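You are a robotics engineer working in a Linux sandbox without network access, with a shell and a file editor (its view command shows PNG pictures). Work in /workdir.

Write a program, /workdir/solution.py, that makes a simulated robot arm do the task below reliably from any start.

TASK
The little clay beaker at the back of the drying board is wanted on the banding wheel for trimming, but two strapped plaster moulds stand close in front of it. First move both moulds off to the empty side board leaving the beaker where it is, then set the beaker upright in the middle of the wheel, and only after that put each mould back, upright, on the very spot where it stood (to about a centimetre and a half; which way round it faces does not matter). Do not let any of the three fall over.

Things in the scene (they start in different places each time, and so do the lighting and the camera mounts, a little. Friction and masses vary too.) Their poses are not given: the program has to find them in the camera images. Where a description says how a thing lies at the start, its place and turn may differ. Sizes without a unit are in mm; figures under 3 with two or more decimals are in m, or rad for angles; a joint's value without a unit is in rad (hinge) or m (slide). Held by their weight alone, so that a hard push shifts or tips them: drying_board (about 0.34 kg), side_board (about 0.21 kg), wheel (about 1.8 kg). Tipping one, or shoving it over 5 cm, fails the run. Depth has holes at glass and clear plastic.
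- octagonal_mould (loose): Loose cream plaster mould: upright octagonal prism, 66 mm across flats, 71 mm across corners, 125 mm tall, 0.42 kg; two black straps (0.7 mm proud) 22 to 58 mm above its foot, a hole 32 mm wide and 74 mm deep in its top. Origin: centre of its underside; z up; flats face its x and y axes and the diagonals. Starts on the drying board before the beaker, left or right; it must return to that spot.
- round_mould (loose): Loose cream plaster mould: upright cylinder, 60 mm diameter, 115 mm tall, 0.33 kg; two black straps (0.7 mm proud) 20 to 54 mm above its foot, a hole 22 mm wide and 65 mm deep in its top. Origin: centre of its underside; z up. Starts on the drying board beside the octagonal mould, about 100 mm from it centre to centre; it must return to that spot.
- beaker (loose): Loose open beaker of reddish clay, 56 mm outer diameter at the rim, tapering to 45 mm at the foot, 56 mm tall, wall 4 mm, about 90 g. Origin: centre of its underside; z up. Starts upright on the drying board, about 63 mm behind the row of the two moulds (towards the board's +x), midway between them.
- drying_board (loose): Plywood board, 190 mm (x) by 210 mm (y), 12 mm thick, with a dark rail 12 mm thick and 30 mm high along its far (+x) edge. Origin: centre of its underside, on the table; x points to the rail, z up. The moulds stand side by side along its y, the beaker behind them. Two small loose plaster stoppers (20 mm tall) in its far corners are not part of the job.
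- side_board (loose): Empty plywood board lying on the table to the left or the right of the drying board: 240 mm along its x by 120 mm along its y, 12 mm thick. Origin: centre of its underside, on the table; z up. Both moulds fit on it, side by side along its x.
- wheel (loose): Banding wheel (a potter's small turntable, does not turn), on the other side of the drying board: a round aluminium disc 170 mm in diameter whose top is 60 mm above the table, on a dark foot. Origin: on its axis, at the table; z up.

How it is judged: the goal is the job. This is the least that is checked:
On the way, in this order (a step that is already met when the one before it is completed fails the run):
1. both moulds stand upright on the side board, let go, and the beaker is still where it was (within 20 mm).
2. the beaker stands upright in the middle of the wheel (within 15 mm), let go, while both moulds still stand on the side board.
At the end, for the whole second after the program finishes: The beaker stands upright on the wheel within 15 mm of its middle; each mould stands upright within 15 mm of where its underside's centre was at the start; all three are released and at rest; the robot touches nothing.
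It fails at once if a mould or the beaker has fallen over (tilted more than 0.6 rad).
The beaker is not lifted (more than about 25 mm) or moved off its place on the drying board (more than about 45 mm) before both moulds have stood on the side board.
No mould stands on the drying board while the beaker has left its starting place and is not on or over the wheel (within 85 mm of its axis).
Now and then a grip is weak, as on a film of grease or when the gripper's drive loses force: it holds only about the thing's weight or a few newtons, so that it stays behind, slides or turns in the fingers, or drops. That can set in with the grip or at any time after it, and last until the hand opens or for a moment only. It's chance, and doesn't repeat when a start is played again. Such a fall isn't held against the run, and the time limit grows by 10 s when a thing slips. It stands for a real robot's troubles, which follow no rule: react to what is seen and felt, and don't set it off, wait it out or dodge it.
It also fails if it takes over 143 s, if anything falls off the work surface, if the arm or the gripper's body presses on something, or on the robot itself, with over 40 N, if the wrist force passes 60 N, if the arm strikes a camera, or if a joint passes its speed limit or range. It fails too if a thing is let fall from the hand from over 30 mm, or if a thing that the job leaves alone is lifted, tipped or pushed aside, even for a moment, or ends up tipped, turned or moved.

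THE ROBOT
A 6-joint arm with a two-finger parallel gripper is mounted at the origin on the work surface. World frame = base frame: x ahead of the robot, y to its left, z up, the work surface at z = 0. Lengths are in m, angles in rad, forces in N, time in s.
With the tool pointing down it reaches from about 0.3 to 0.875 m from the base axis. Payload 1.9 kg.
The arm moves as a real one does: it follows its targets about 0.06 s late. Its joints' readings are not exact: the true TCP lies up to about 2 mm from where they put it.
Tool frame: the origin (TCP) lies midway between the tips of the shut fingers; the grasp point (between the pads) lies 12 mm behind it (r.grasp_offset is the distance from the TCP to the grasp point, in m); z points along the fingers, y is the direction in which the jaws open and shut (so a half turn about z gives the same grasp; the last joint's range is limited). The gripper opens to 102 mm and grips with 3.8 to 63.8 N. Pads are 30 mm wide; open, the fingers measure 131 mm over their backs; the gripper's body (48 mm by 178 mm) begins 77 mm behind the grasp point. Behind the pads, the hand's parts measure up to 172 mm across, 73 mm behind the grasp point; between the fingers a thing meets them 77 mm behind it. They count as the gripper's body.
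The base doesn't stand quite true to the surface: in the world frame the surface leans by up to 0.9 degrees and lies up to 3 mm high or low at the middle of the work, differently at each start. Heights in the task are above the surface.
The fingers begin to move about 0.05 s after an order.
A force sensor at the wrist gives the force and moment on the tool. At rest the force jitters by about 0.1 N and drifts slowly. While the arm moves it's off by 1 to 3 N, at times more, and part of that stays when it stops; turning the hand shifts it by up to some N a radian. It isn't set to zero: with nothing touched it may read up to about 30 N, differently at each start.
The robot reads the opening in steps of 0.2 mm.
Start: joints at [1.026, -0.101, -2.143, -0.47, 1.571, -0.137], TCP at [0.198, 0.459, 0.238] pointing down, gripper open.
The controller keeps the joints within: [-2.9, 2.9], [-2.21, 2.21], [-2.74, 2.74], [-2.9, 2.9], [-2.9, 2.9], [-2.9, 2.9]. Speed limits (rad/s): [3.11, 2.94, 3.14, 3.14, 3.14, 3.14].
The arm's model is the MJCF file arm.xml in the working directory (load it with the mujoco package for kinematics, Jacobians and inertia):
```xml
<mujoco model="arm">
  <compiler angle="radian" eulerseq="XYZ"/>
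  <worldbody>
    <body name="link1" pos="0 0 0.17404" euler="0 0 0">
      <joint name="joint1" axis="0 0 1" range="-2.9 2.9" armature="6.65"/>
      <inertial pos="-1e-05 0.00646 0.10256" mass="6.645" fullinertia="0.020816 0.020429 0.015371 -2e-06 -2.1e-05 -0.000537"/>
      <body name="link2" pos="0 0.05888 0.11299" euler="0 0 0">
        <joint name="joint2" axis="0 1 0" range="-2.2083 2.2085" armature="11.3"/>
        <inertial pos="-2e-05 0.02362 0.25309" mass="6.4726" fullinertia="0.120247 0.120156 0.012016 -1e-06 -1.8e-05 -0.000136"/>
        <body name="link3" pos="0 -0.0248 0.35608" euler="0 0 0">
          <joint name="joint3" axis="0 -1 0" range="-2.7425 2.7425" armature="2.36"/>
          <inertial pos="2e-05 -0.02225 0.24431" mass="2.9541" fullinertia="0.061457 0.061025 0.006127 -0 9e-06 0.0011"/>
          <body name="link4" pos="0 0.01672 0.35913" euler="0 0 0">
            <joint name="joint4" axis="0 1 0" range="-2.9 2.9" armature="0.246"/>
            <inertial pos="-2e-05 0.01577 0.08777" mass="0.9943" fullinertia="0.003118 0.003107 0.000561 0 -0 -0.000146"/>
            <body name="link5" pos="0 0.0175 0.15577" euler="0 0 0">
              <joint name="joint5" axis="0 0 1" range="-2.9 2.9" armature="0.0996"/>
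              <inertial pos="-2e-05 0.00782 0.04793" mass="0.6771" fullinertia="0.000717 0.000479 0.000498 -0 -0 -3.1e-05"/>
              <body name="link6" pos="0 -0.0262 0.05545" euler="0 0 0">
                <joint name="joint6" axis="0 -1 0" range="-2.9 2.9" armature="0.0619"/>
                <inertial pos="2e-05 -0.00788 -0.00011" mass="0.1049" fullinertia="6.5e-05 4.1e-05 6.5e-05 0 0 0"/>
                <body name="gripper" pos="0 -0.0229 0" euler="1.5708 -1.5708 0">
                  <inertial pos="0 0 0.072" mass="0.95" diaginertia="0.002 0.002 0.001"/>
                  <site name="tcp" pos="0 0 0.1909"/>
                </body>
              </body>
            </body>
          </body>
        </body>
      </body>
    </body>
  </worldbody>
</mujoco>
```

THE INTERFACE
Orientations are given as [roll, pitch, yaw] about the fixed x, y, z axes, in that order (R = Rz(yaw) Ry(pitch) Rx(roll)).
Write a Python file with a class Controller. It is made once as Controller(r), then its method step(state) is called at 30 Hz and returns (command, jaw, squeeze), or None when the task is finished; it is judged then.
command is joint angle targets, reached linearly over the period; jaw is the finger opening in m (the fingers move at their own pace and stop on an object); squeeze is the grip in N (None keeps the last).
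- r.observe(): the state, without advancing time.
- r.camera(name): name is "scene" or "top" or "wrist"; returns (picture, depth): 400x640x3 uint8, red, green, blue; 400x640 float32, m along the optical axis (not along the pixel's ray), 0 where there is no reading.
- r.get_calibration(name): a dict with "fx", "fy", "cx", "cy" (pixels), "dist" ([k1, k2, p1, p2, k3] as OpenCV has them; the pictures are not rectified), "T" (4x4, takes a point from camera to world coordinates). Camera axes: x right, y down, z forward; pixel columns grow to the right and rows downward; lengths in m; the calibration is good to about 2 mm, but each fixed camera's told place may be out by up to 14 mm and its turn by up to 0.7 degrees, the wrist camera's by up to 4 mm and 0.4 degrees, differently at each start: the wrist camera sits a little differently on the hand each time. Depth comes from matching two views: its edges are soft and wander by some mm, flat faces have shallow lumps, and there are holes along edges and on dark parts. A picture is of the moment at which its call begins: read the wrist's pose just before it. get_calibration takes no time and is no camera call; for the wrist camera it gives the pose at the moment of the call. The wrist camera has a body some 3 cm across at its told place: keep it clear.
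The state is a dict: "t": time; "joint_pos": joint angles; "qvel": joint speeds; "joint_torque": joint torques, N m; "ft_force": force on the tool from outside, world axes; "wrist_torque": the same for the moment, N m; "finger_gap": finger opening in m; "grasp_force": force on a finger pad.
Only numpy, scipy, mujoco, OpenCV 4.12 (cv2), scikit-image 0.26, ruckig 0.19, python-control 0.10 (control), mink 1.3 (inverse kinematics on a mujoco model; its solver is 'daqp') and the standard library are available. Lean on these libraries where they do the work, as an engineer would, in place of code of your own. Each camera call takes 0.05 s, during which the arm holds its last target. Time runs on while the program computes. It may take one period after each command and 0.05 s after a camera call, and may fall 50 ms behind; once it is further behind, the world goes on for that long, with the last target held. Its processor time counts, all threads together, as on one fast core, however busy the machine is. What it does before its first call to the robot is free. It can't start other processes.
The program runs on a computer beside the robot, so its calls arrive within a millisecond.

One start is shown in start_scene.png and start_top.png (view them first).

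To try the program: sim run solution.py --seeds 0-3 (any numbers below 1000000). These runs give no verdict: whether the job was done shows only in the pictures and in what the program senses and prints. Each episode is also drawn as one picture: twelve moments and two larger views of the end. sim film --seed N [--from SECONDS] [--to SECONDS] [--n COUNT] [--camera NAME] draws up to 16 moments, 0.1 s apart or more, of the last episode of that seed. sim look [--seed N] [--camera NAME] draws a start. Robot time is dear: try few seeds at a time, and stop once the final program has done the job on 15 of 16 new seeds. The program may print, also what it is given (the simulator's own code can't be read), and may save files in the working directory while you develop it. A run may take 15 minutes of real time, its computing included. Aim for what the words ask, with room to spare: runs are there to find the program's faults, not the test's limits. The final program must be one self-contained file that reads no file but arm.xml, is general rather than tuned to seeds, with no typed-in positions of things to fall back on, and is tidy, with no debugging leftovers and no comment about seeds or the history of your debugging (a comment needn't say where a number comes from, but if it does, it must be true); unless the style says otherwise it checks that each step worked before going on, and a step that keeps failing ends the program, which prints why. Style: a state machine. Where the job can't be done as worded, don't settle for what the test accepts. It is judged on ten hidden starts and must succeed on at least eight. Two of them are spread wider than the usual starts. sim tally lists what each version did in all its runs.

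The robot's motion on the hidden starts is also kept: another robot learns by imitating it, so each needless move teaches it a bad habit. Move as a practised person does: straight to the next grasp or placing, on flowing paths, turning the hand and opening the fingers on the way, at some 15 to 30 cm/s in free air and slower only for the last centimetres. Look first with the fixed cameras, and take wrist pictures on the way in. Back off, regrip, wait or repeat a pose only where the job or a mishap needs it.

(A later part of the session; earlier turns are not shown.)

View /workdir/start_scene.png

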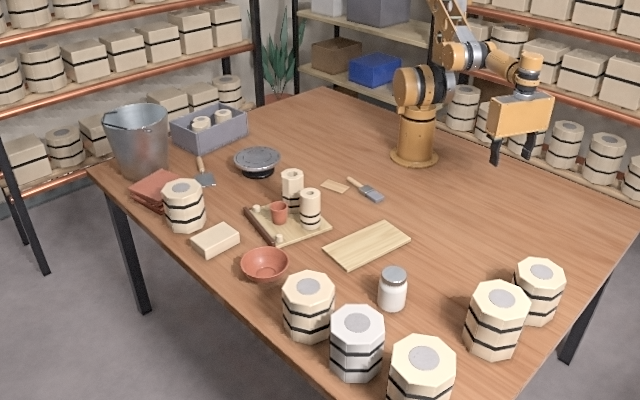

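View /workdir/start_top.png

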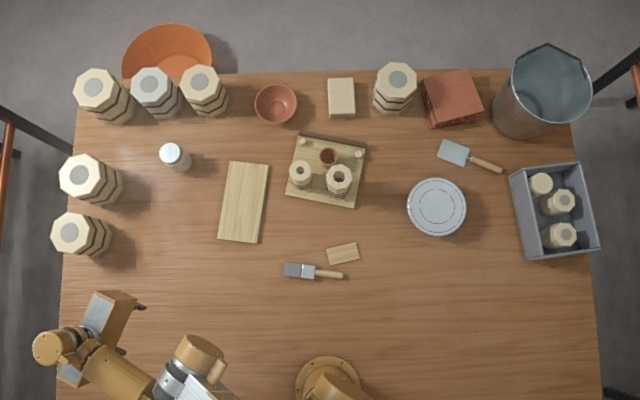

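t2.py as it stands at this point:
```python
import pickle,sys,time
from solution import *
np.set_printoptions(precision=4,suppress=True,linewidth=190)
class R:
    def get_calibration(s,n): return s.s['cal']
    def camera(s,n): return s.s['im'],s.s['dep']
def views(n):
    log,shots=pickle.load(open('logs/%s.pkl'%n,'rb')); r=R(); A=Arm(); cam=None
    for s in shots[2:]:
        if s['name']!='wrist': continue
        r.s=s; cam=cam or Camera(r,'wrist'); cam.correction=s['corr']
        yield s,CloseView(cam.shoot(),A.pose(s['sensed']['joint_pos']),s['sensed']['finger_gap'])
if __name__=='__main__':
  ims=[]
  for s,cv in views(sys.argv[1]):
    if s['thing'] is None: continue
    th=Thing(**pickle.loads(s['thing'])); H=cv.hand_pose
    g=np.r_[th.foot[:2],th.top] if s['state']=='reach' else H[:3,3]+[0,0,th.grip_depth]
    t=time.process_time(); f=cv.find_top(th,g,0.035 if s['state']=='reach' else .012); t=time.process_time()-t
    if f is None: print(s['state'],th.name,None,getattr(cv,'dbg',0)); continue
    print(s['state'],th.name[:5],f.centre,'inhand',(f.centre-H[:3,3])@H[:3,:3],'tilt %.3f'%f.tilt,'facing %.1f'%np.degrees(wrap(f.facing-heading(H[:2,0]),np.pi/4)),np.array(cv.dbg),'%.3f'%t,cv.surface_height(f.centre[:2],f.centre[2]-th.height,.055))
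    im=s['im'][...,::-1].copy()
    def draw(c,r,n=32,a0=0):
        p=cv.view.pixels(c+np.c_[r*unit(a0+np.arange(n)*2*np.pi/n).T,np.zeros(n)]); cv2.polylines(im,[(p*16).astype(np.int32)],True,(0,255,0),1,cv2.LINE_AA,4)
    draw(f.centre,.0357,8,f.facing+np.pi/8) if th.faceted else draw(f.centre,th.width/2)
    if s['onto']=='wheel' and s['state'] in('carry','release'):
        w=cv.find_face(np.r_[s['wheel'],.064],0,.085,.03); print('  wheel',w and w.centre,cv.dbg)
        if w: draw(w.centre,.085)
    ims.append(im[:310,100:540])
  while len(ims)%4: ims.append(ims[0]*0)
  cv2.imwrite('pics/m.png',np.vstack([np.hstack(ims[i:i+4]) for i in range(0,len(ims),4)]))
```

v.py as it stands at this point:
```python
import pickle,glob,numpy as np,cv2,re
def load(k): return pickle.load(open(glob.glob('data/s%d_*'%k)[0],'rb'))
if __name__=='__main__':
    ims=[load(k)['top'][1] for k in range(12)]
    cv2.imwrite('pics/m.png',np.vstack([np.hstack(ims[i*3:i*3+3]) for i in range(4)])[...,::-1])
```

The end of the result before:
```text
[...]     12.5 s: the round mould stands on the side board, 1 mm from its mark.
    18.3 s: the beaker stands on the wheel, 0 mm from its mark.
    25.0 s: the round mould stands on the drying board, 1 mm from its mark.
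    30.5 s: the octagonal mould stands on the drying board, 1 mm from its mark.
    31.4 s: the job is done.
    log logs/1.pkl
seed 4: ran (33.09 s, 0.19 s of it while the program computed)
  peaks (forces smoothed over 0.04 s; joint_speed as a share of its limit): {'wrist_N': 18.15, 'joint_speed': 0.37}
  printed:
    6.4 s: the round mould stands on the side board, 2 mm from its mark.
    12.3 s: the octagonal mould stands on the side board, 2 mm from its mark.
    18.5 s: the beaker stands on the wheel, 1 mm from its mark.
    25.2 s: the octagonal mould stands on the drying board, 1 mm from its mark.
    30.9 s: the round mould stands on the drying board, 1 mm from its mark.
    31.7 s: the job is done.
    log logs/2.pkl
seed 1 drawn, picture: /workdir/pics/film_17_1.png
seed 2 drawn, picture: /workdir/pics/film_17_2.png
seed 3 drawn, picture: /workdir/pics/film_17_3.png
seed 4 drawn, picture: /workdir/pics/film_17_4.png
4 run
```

```bash
cd /workdir; python pl.py 4 0.2
```

View /workdir/pics/p.png

View /workdir/pics/film_17_2.png

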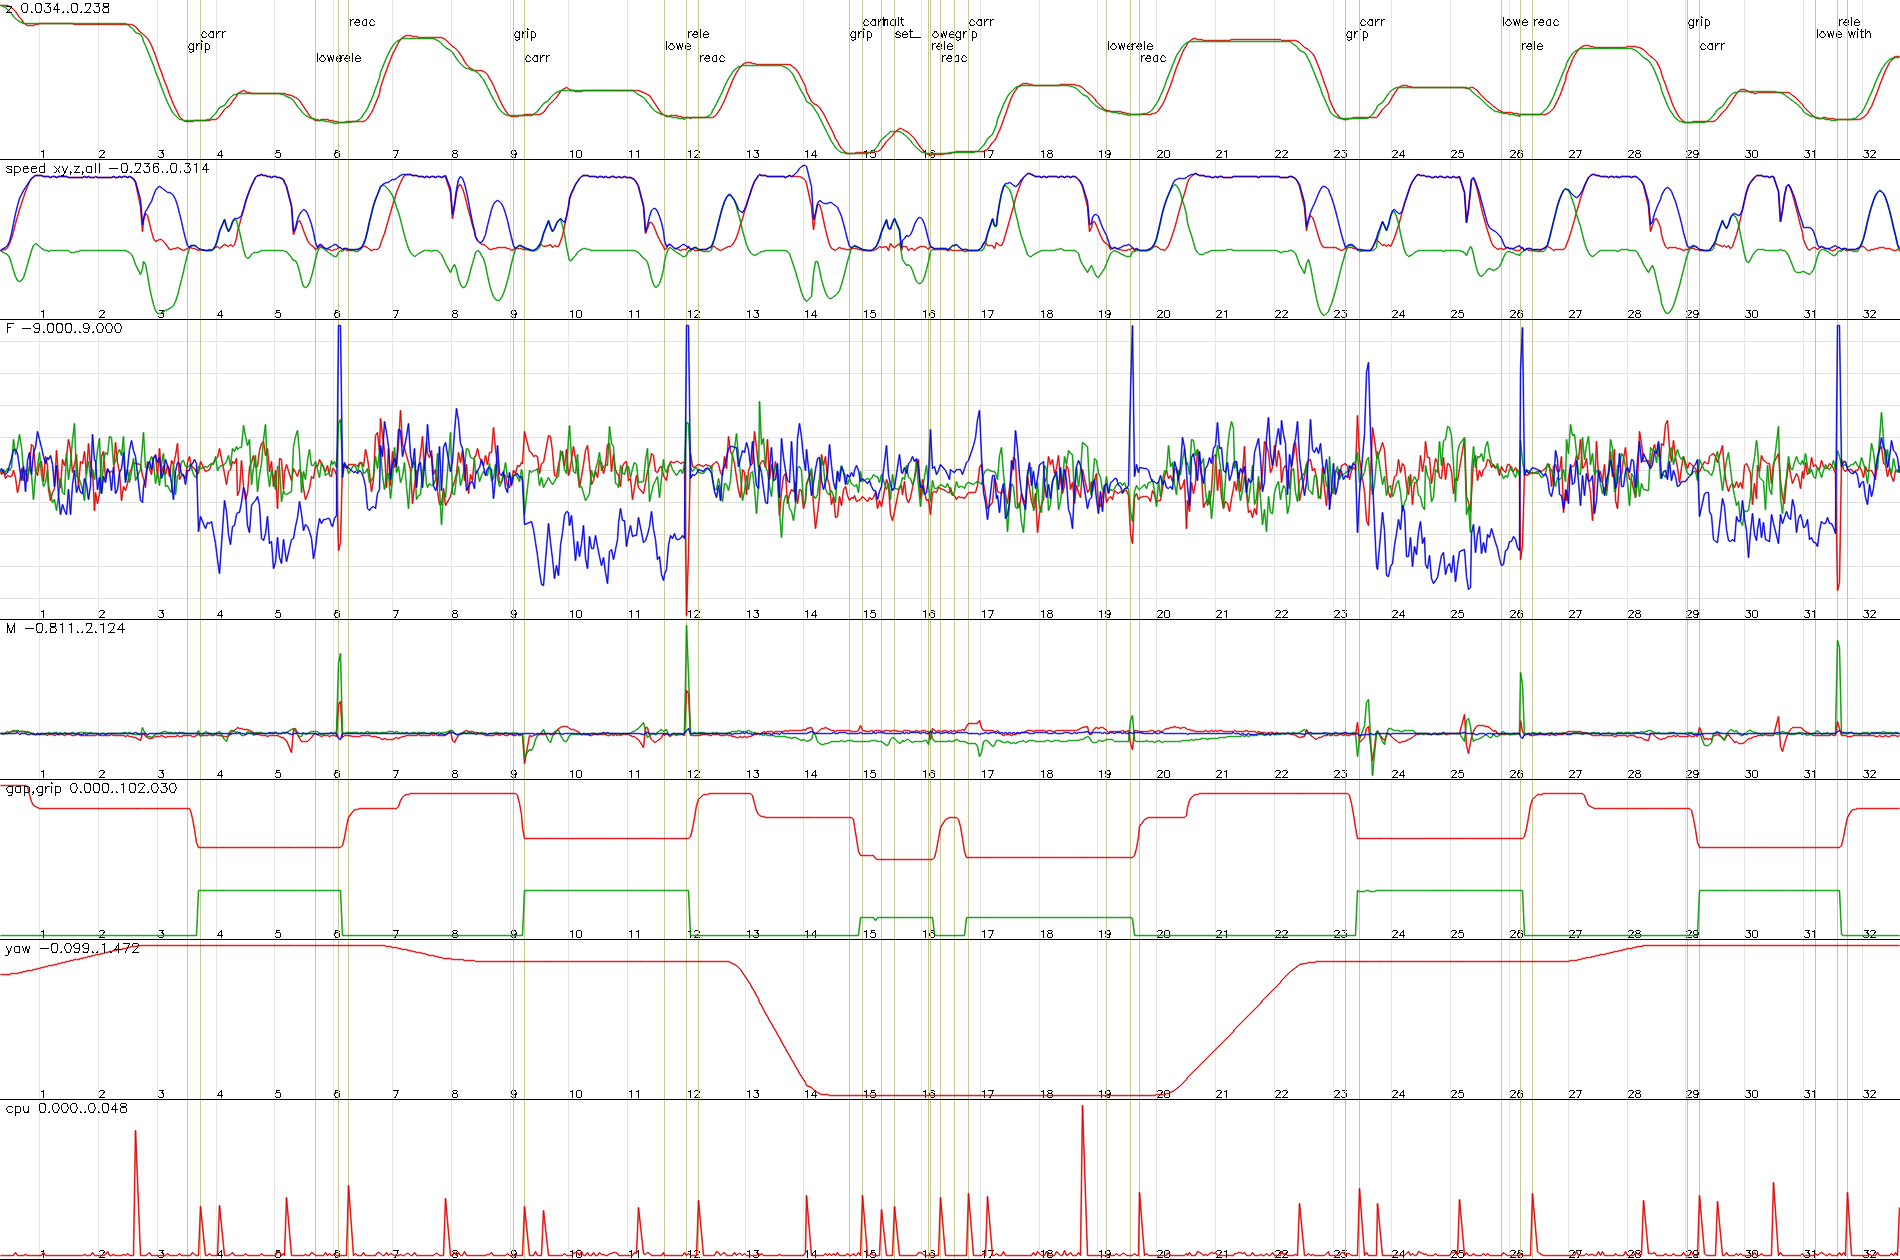

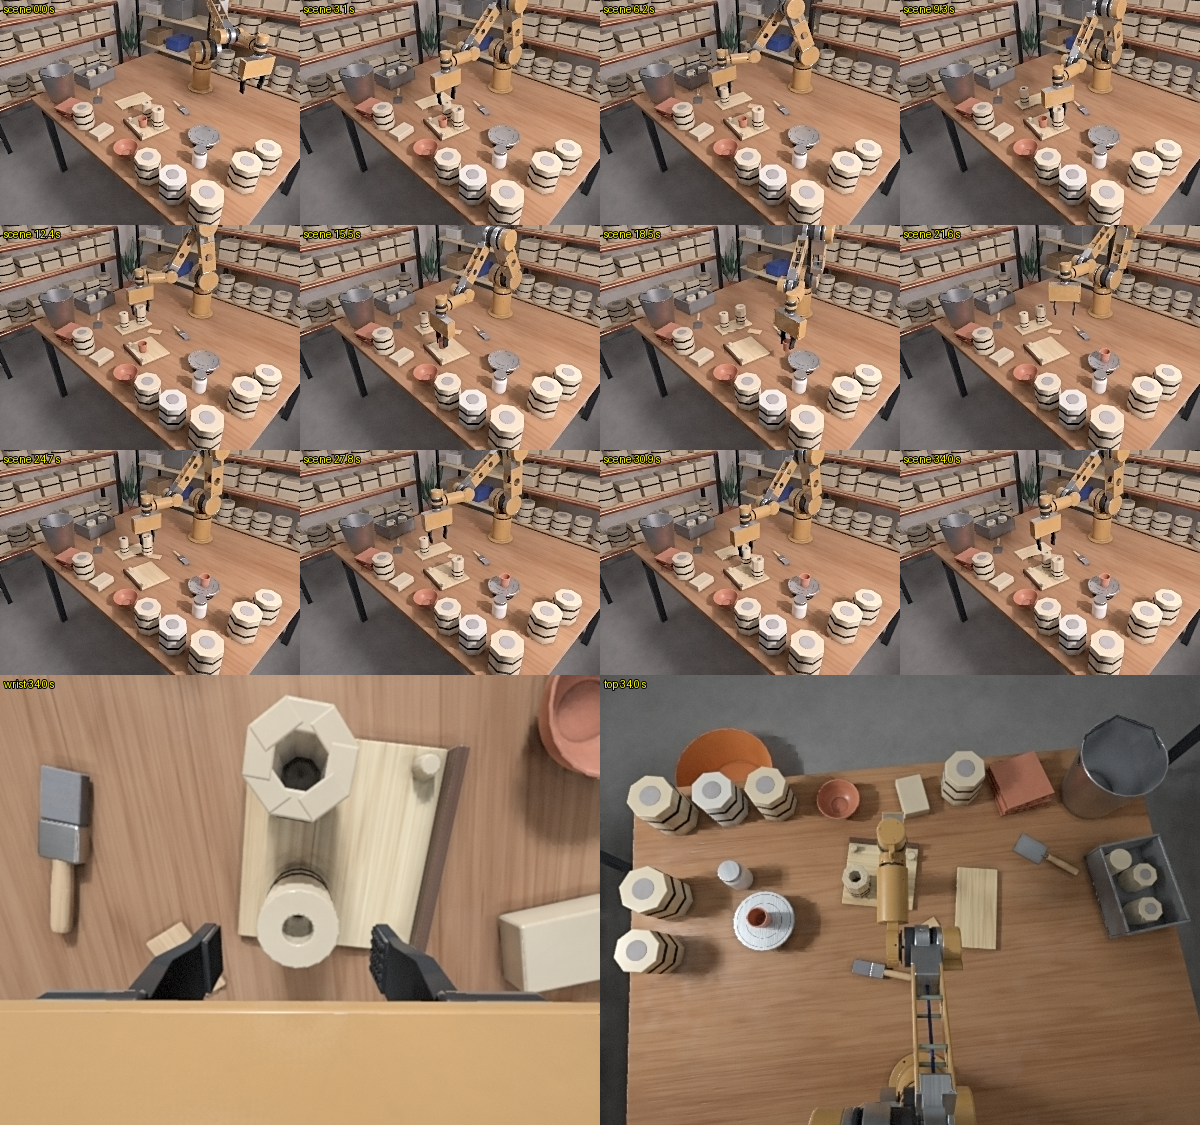

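```bash
cd /workdir; cat > t4.py <<'E'
from t2 import *
ims=[]
for n in sys.argv[2:]:
  print('log',n)
  for s,cv in views(n):
    th=Thing(**pickle.loads(s['thing'])); H=cv.hand_pose
    if not th.name.startswith(sys.argv[1]): continue
    g=th.top_centre if s['state'] in('reach','withdraw','search') else H[:3,3]+[0,0,th.grip_depth]
    f=cv.find_top(th,g,0.025)
    im=s['im'][130:310,200:440,::-1].copy();cv2.putText(im,'%s %s %.1f'%(n,s['state'],s['sensed']['t']),(5,20),0,.5,(255,0,0),1);ims.append(im)
    if f is None: print(s['state'],None);continue
    print('%5.1f %8s'%(s['sensed']['t'],s['state']),f.centre,cv.in_hand(f.centre),'tilt',(f.normal@H[:3,:3])[:2],'cover %.2f gap %.4f'%(f.cover,cv.gap),'facing %.1f'%np.degrees(wrap(f.facing-heading(H[:2,0]),np.pi/4)),'stray %.2f'%cv.match_ring(f.centre,th.bore,th.width/2,.008,.007)[3])
while len(ims)%8: ims.append(ims[0]*0)
cv2.imwrite('pics/m.png',np.vstack([np.hstack(ims[i:i+8]) for i in range(0,len(ims),8)]))
E
python t4.py oct 1 2 3 4 | grep -v carry; python t4.py beak 1 2 3 4; python - <<'E'
import pickle
log,_=pickle.load(open('/workdir/logs/4.pkl','rb'))
for l in log:
    if 14.6<l['t']<15.4: print('%.2f'%l['t'],l['state'],round(l['finger_gap'],4),round(l['grasp_force'],1),l['ft_force'].round(1),l['cmd'].round(4))
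E
```

View /workdir/pics/m.png

```text
log 1
  2.8    reach [ 0.5688 -0.0358  0.1366] [-0.0186  0.0198  0.0794] tilt [-0.0073 -0.0143] cover 0.98 gap 0.0960 facing -7.3 stray 0.02
  3.9     grip [ 0.5685 -0.0341  0.1374] [ 0.002  -0.0006 -0.0498] tilt [ 0.0086 -0.019 ] cover 0.55 gap 0.0659 facing 0.1 stray 0.02
  6.5  release [ 0.5821 -0.288   0.1362] [ 0.002   0.0006 -0.0488] tilt [ 0.0041 -0.0078] cover 0.56 gap 0.0920 facing -0.1 stray 0.02
 26.9    reach [ 0.5818 -0.2884  0.136 ] [-0.0318  0.0047  0.0535] tilt [-0.0003 -0.0103] cover 0.97 gap 0.0960 facing -1.2 stray 0.01
 27.9     grip [ 0.5821 -0.2882  0.1363] [ 0.0002 -0.0002 -0.049 ] tilt [ 0.009 -0.013] cover 0.54 gap 0.0659 facing 0.3 stray 0.02
 30.5  release [ 0.5697 -0.0362  0.137 ] [ 0.0004 -0.     -0.0484] tilt [ 0.0059 -0.0072] cover 0.55 gap 0.0920 facing 0.1 stray 0.02
 31.4 withdraw [ 0.5688 -0.0377  0.1367] [-0.0012 -0.001   0.0423] tilt [-0.0025 -0.0093] cover 0.97 gap 0.0960 facing 1.1 stray 0.02
log 2
  8.2    reach [0.638  0.1265 0.1345] [ 0.0581 -0.0291  0.0536] tilt [0.0126 0.0076] cover 0.95 gap 0.0960 facing -4.0 stray 0.03
  9.3     grip [0.6397 0.1284 0.135 ] [ 0.0021 -0.0001 -0.0491] tilt [0.0228 0.0065] cover 0.50 gap 0.0657 facing 0.6 stray 0.02
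 12.3  release [ 0.4685 -0.2236  0.1373] [ 0.0023  0.0007 -0.048 ] tilt [0.0201 0.0085] cover 0.51 gap 0.0920 facing -0.4 stray 0.02
 21.1    reach [ 0.4684 -0.2233  0.1368] [-0.033   0.0242  0.0538] tilt [0.0159 0.0078] cover 0.80 gap 0.0960 facing 3.5 stray 0.02
 22.1     grip [ 0.4689 -0.2238  0.1373] [-0.      0.0001 -0.049 ] tilt [0.0196 0.0061] cover 0.47 gap 0.0657 facing 1.0 stray 0.02
 25.2  release [0.639  0.1267 0.135 ] [ 0.0004  0.0003 -0.0483] tilt [0.0249 0.0052] cover 0.48 gap 0.0920 facing 0.1 stray 0.02
log 3
  2.8    reach [0.6511 0.0226 0.1347] [-0.0462  0.029   0.0798] tilt [0.0017 0.0116] cover 0.98 gap 0.0960 facing -10.7 stray 0.01
  4.1     grip [0.6513 0.0229 0.1355] [ 0.0007  0.     -0.05  ] tilt [0.0105 0.0097] cover 0.52 gap 0.0659 facing 1.3 stray 0.02
  7.0  release [ 0.6181 -0.2989  0.1361] [ 0.0008  0.001  -0.0492] tilt [0.012  0.0141] cover 0.54 gap 0.0920 facing 1.1 stray 0.02
 28.3    reach [ 0.6179 -0.2995  0.1356] [-0.0345 -0.0023  0.0544] tilt [0.0016 0.0159] cover 0.96 gap 0.0960 facing -1.6 stray 0.01
 29.2     grip [ 0.6186 -0.2991  0.1362] [ 0.0006  0.0002 -0.0493] tilt [0.0095 0.0171] cover 0.53 gap 0.0659 facing -0.2 stray 0.02
 32.1  release [0.6522 0.0222 0.1354] [ 0.0006  0.0006 -0.0486] tilt [0.0128 0.014 ] cover 0.54 gap 0.0920 facing 2.3 stray 0.02
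 33.0 withdraw [0.6521 0.0206 0.1349] [-0.001   0.0006  0.0423] tilt [0.0023 0.0131] cover 0.98 gap 0.0960 facing 0.3 stray 0.01
log 4
  7.9    reach [0.5727 0.1219 0.137 ] [ 0.0865 -0.012   0.0535] tilt [-0.0149  0.0002] cover 0.95 gap 0.0960 facing -2.3 stray 0.03
  9.3     grip [0.5739 0.1246 0.1375] [ 0.003  -0.0003 -0.0493] tilt [0.0016 0.0041] cover 0.57 gap 0.0657 facing 0.1 stray 0.02
 12.2  release [ 0.4121 -0.2019  0.1333] [ 0.0028 -0.0004 -0.0485] tilt [-0.0038 -0.0014] cover 0.58 gap 0.0920 facing 0.2 stray 0.02
 22.4    reach [ 0.4131 -0.2022  0.1328] [-0.0342  0.0075  0.0538] tilt [-0.0059  0.0021] cover 0.97 gap 0.0960 facing 4.2 stray 0.01
 23.5     grip [ 0.4138 -0.2022  0.1336] [ 0.0005  0.     -0.049 ] tilt [-0.0008  0.0104] cover 0.54 gap 0.0659 facing 0.7 stray 0.02
 26.4  release [0.5724 0.1226 0.1373] [ 0.001  -0.001  -0.0481] tilt [-0.0004 -0.0023] cover 0.56 gap 0.0920 facing 0.5 stray 0.03
log 1
 14.5    reach [0.6386 0.0255 0.0676] [ 0.0107 -0.0301  0.0565] tilt [-0.0072  0.0312] cover 0.79 gap 0.0800 facing 16.6 stray 0.19
grip None
carry None
carry None
 18.3  release [0.4736 0.3436 0.1157] [ 0.0008 -0.0004 -0.0304] tilt [-0.0034  0.0079] cover 0.56 gap 0.0745 facing -1.8 stray 0.23
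log 2
 14.3    reach [0.6894 0.0632 0.0639] [ 0.0308 -0.0292  0.0532] tilt [0.0169 0.0071] cover 0.82 gap 0.0800 facing -4.8 stray 0.16
 15.2     grip [0.6905 0.0636 0.0656] [ 0.0007 -0.0003 -0.0305] tilt [ 0.0196 -0.0012] cover 0.44 gap 0.0526 facing -0.1 stray 0.13
 15.6    carry [0.6893 0.0637 0.07  ] [ 0.0007 -0.0005 -0.0304] tilt [ 0.0209 -0.0069] cover 0.44 gap 0.0526 facing -0.4 stray 0.15
 17.1    carry [0.5393 0.3354 0.1514] [ 0.0008 -0.0003 -0.0305] tilt [ 0.0214 -0.0073] cover 0.44 gap 0.0526 facing -1.2 stray 0.10
 18.5  release [0.5163 0.3631 0.1138] [ 0.0008 -0.0004 -0.0306] tilt [ 0.0146 -0.0071] cover 0.49 gap 0.0735 facing -1.6 stray 0.20
log 3
 15.6    reach [0.7124 0.0733 0.0636] [ 0.0141 -0.0279  0.0592] tilt [0.0122 0.0135] cover 0.76 gap 0.0800 facing -8.0 stray 0.25
grip None
 16.8    carry [0.7125 0.0733 0.0698] [ 0.0008 -0.0003 -0.0303] tilt [ 0.0247 -0.0124] cover 0.55 gap 0.0543 facing 3.1 stray 0.11
carry None
 19.2  release [0.5363 0.3214 0.1147] [ 0.0013 -0.0005 -0.0304] tilt [ 0.0164 -0.0074] cover 0.56 gap 0.0743 facing 1.1 stray 0.19
log 4
 14.1    reach [0.6316 0.0533 0.066 ] [ 0.0321 -0.0296  0.0542] tilt [0.0048 0.0119] cover 0.80 gap 0.0800 facing -5.5 stray 0.18
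 15.0     grip [0.6323 0.0538 0.0675] [ 0.     -0.0004 -0.03  ] tilt [0.0057 0.0048] cover 0.56 gap 0.0538 facing 1.2 stray 0.11
carry None
halt None
 16.3  release [0.6304 0.0532 0.0671] [-0.0007  0.0001 -0.0326] tilt [0.0062 0.0106] cover 0.55 gap 0.0730 facing 0.3 stray 0.14
 16.8     grip [0.6307 0.0535 0.0672] [-0.0006 -0.0004 -0.0289] tilt [0.0107 0.0113] cover 0.53 gap 0.0526 facing 2.8 stray 0.10
 17.1    carry [0.628  0.0533 0.0701] [-0.0007 -0.0002 -0.0288] tilt [0.0144 0.0084] cover 0.54 gap 0.0526 facing 1.8 stray 0.09
 18.7    carry [0.5105 0.3599 0.1544] [-0.0007 -0.0002 -0.0288] tilt [ 0.0001 -0.0035] cover 0.55 gap 0.0526 facing -0.2 stray 0.05
 19.7  release [0.4961 0.3914 0.1181] [-0.0003 -0.0005 -0.029 ] tilt [0.002  0.0015] cover 0.59 gap 0.0735 facing -0.6 stray 0.16
14.61 reach 0.08 0.0 [-1.8 -2.2 -8.6] [ 0.6316  0.0533  0.0388 -0.0992]
14.64 reach 0.08 0.0 [-2.4 -1.6 -7.7] [ 0.6316  0.0533  0.0373 -0.0992]
14.68 reach 0.08 0.0 [-1.4 -2.  -8. ] [ 0.6316  0.0533  0.0365 -0.0992]
14.71 reach 0.08 0.0 [-1.2 -2.2 -8.8] [ 0.6316  0.0533  0.0361 -0.0992]
14.74 reach 0.08 0.0 [-1.8 -2.8 -8.2] [ 0.6316  0.0533  0.036  -0.0992]
14.78 grip 0.08 0.0 [-2.1 -2.4 -8.4] [ 0.6316  0.0533  0.036  -0.0992]
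14.81 grip 0.08 0.0 [-1.9 -2.7 -8.1] [ 0.6316  0.0533  0.036  -0.0992]
14.84 grip 0.0789 0.0 [-2.  -2.8 -8.3] [ 0.6316  0.0533  0.036  -0.0992]
14.88 grip 0.0735 0.0 [-1.7 -2.9 -8. ] [ 0.6316  0.0533  0.036  -0.0992]
14.91 grip 0.0657 0.0 [-2.1 -2.8 -7.7] [ 0.6316  0.0533  0.036  -0.0992]
14.94 grip 0.057 0.0 [-2.1 -3.3 -8. ] [ 0.6316  0.0533  0.036  -0.0992]
14.97 grip 0.0538 12.0 [-2.  -2.  -8.7] [ 0.6316  0.0533  0.036  -0.0992]
15.01 carry 0.0538 12.0 [-1.8 -2.6 -8.4] [ 0.6316  0.0533  0.036  -0.0992]
15.09 carry 0.0538 12.0 [-2.1 -2.4 -8.7] [ 0.6316  0.0533  0.0362 -0.0992]
15.12 carry 0.0538 12.0 [-1.9 -2.5 -8.6] [ 0.6316  0.0533  0.0368 -0.0992]
15.16 carry 0.0538 12.0 [-2.  -2.4 -8.9] [ 0.6316  0.0533  0.038  -0.0992]
15.19 carry 0.0538 12.0 [-1.9 -2.1 -9.2] [ 0.6316  0.0533  0.0398 -0.0992]
15.22 carry 0.0519 9.6 [-1.6 -2.3 -9.2] [ 0.6316  0.0533  0.0425 -0.0992]
15.26 carry 0.0517 12.0 [-2.6 -2.3 -9.8] [ 0.6316  0.0533  0.0459 -0.0992]
15.29 carry 0.0517 12.0 [-2.1 -2.7 -9.3] [ 0.6316  0.0533  0.0501 -0.0992]
15.32 halt 0.0517 12.0 [-2.4 -2.2 -8.9] [ 0.6316  0.0533  0.0549 -0.0992]
```

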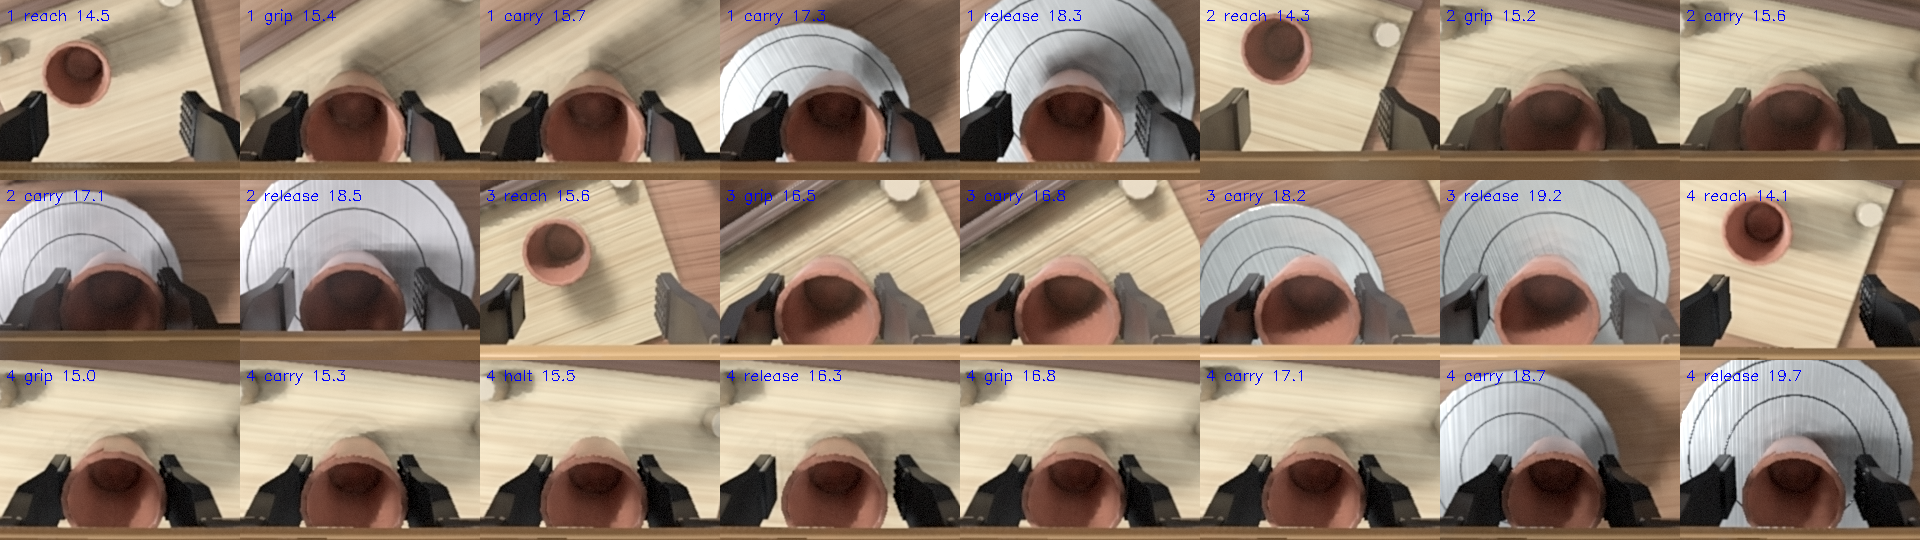

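```bash
cd /workdir; cat > t5.py <<'E'
from t2 import *
ims=[]
for n in '134':
  for s,cv in views(n):
    th=Thing(**pickle.loads(s['thing'])); H=cv.hand_pose
    if th.name!='beaker' or s['state'] not in('grip','reach'): continue
    g=th.top_centre if s['state']=='reach' else H[:3,3]+[0,0,th.grip_depth]
    grid,P,u,grey=cv.level_patch(g,.06,.0004)
    c=cv2.applyColorMap(np.clip((P[...,2]-g[2]+.03)/.06*255,0,255).astype(np.uint8),cv2.COLORMAP_TURBO);c[~u]=0
    b,p,co,st=cv.match_ring(g,th.bore,.028,.025,.014); print(b-g[:2],co,st,np.percentile(p[:,2],65)-g[2])
    cv2.circle(c,tuple(int(x) for x in((b-g[:2])/.0004+150)[::-1]),70,(255,255,255))
    ims.append(np.vstack([c,np.dstack([grey.astype(np.uint8)]*3)]))
cv2.imwrite('pics/m.png',np.hstack(ims))
E
python t5.py
```

View /workdir/pics/m.png

```text
[ 0.0016 -0.0008] 0.9011554783163434 0.049413735343383586 0.0019414722919464111
[ 0.0255 -0.025 ] 0.06264313626487143 14.879518072289157 -0.00018245366230401627
[ 0.0009 -0.0008] 0.8717207516376688 0.10562770562770563 0.001679152250289917
[ 0.0256 -0.0242] 0.06717155575389828 13.48314606741573 0.00015884602856429397
[ 0.0008 -0.0008] 0.8777586442897046 0.06534823731728288 0.001238312199711794
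[0.0005 0.0003] 0.5977513725515443 0.03535353535353535 -0.00011168708589993914
[0.0001 0.0003] 0.5396366557756997 0.057342657342657345 -0.001111402758223523
```

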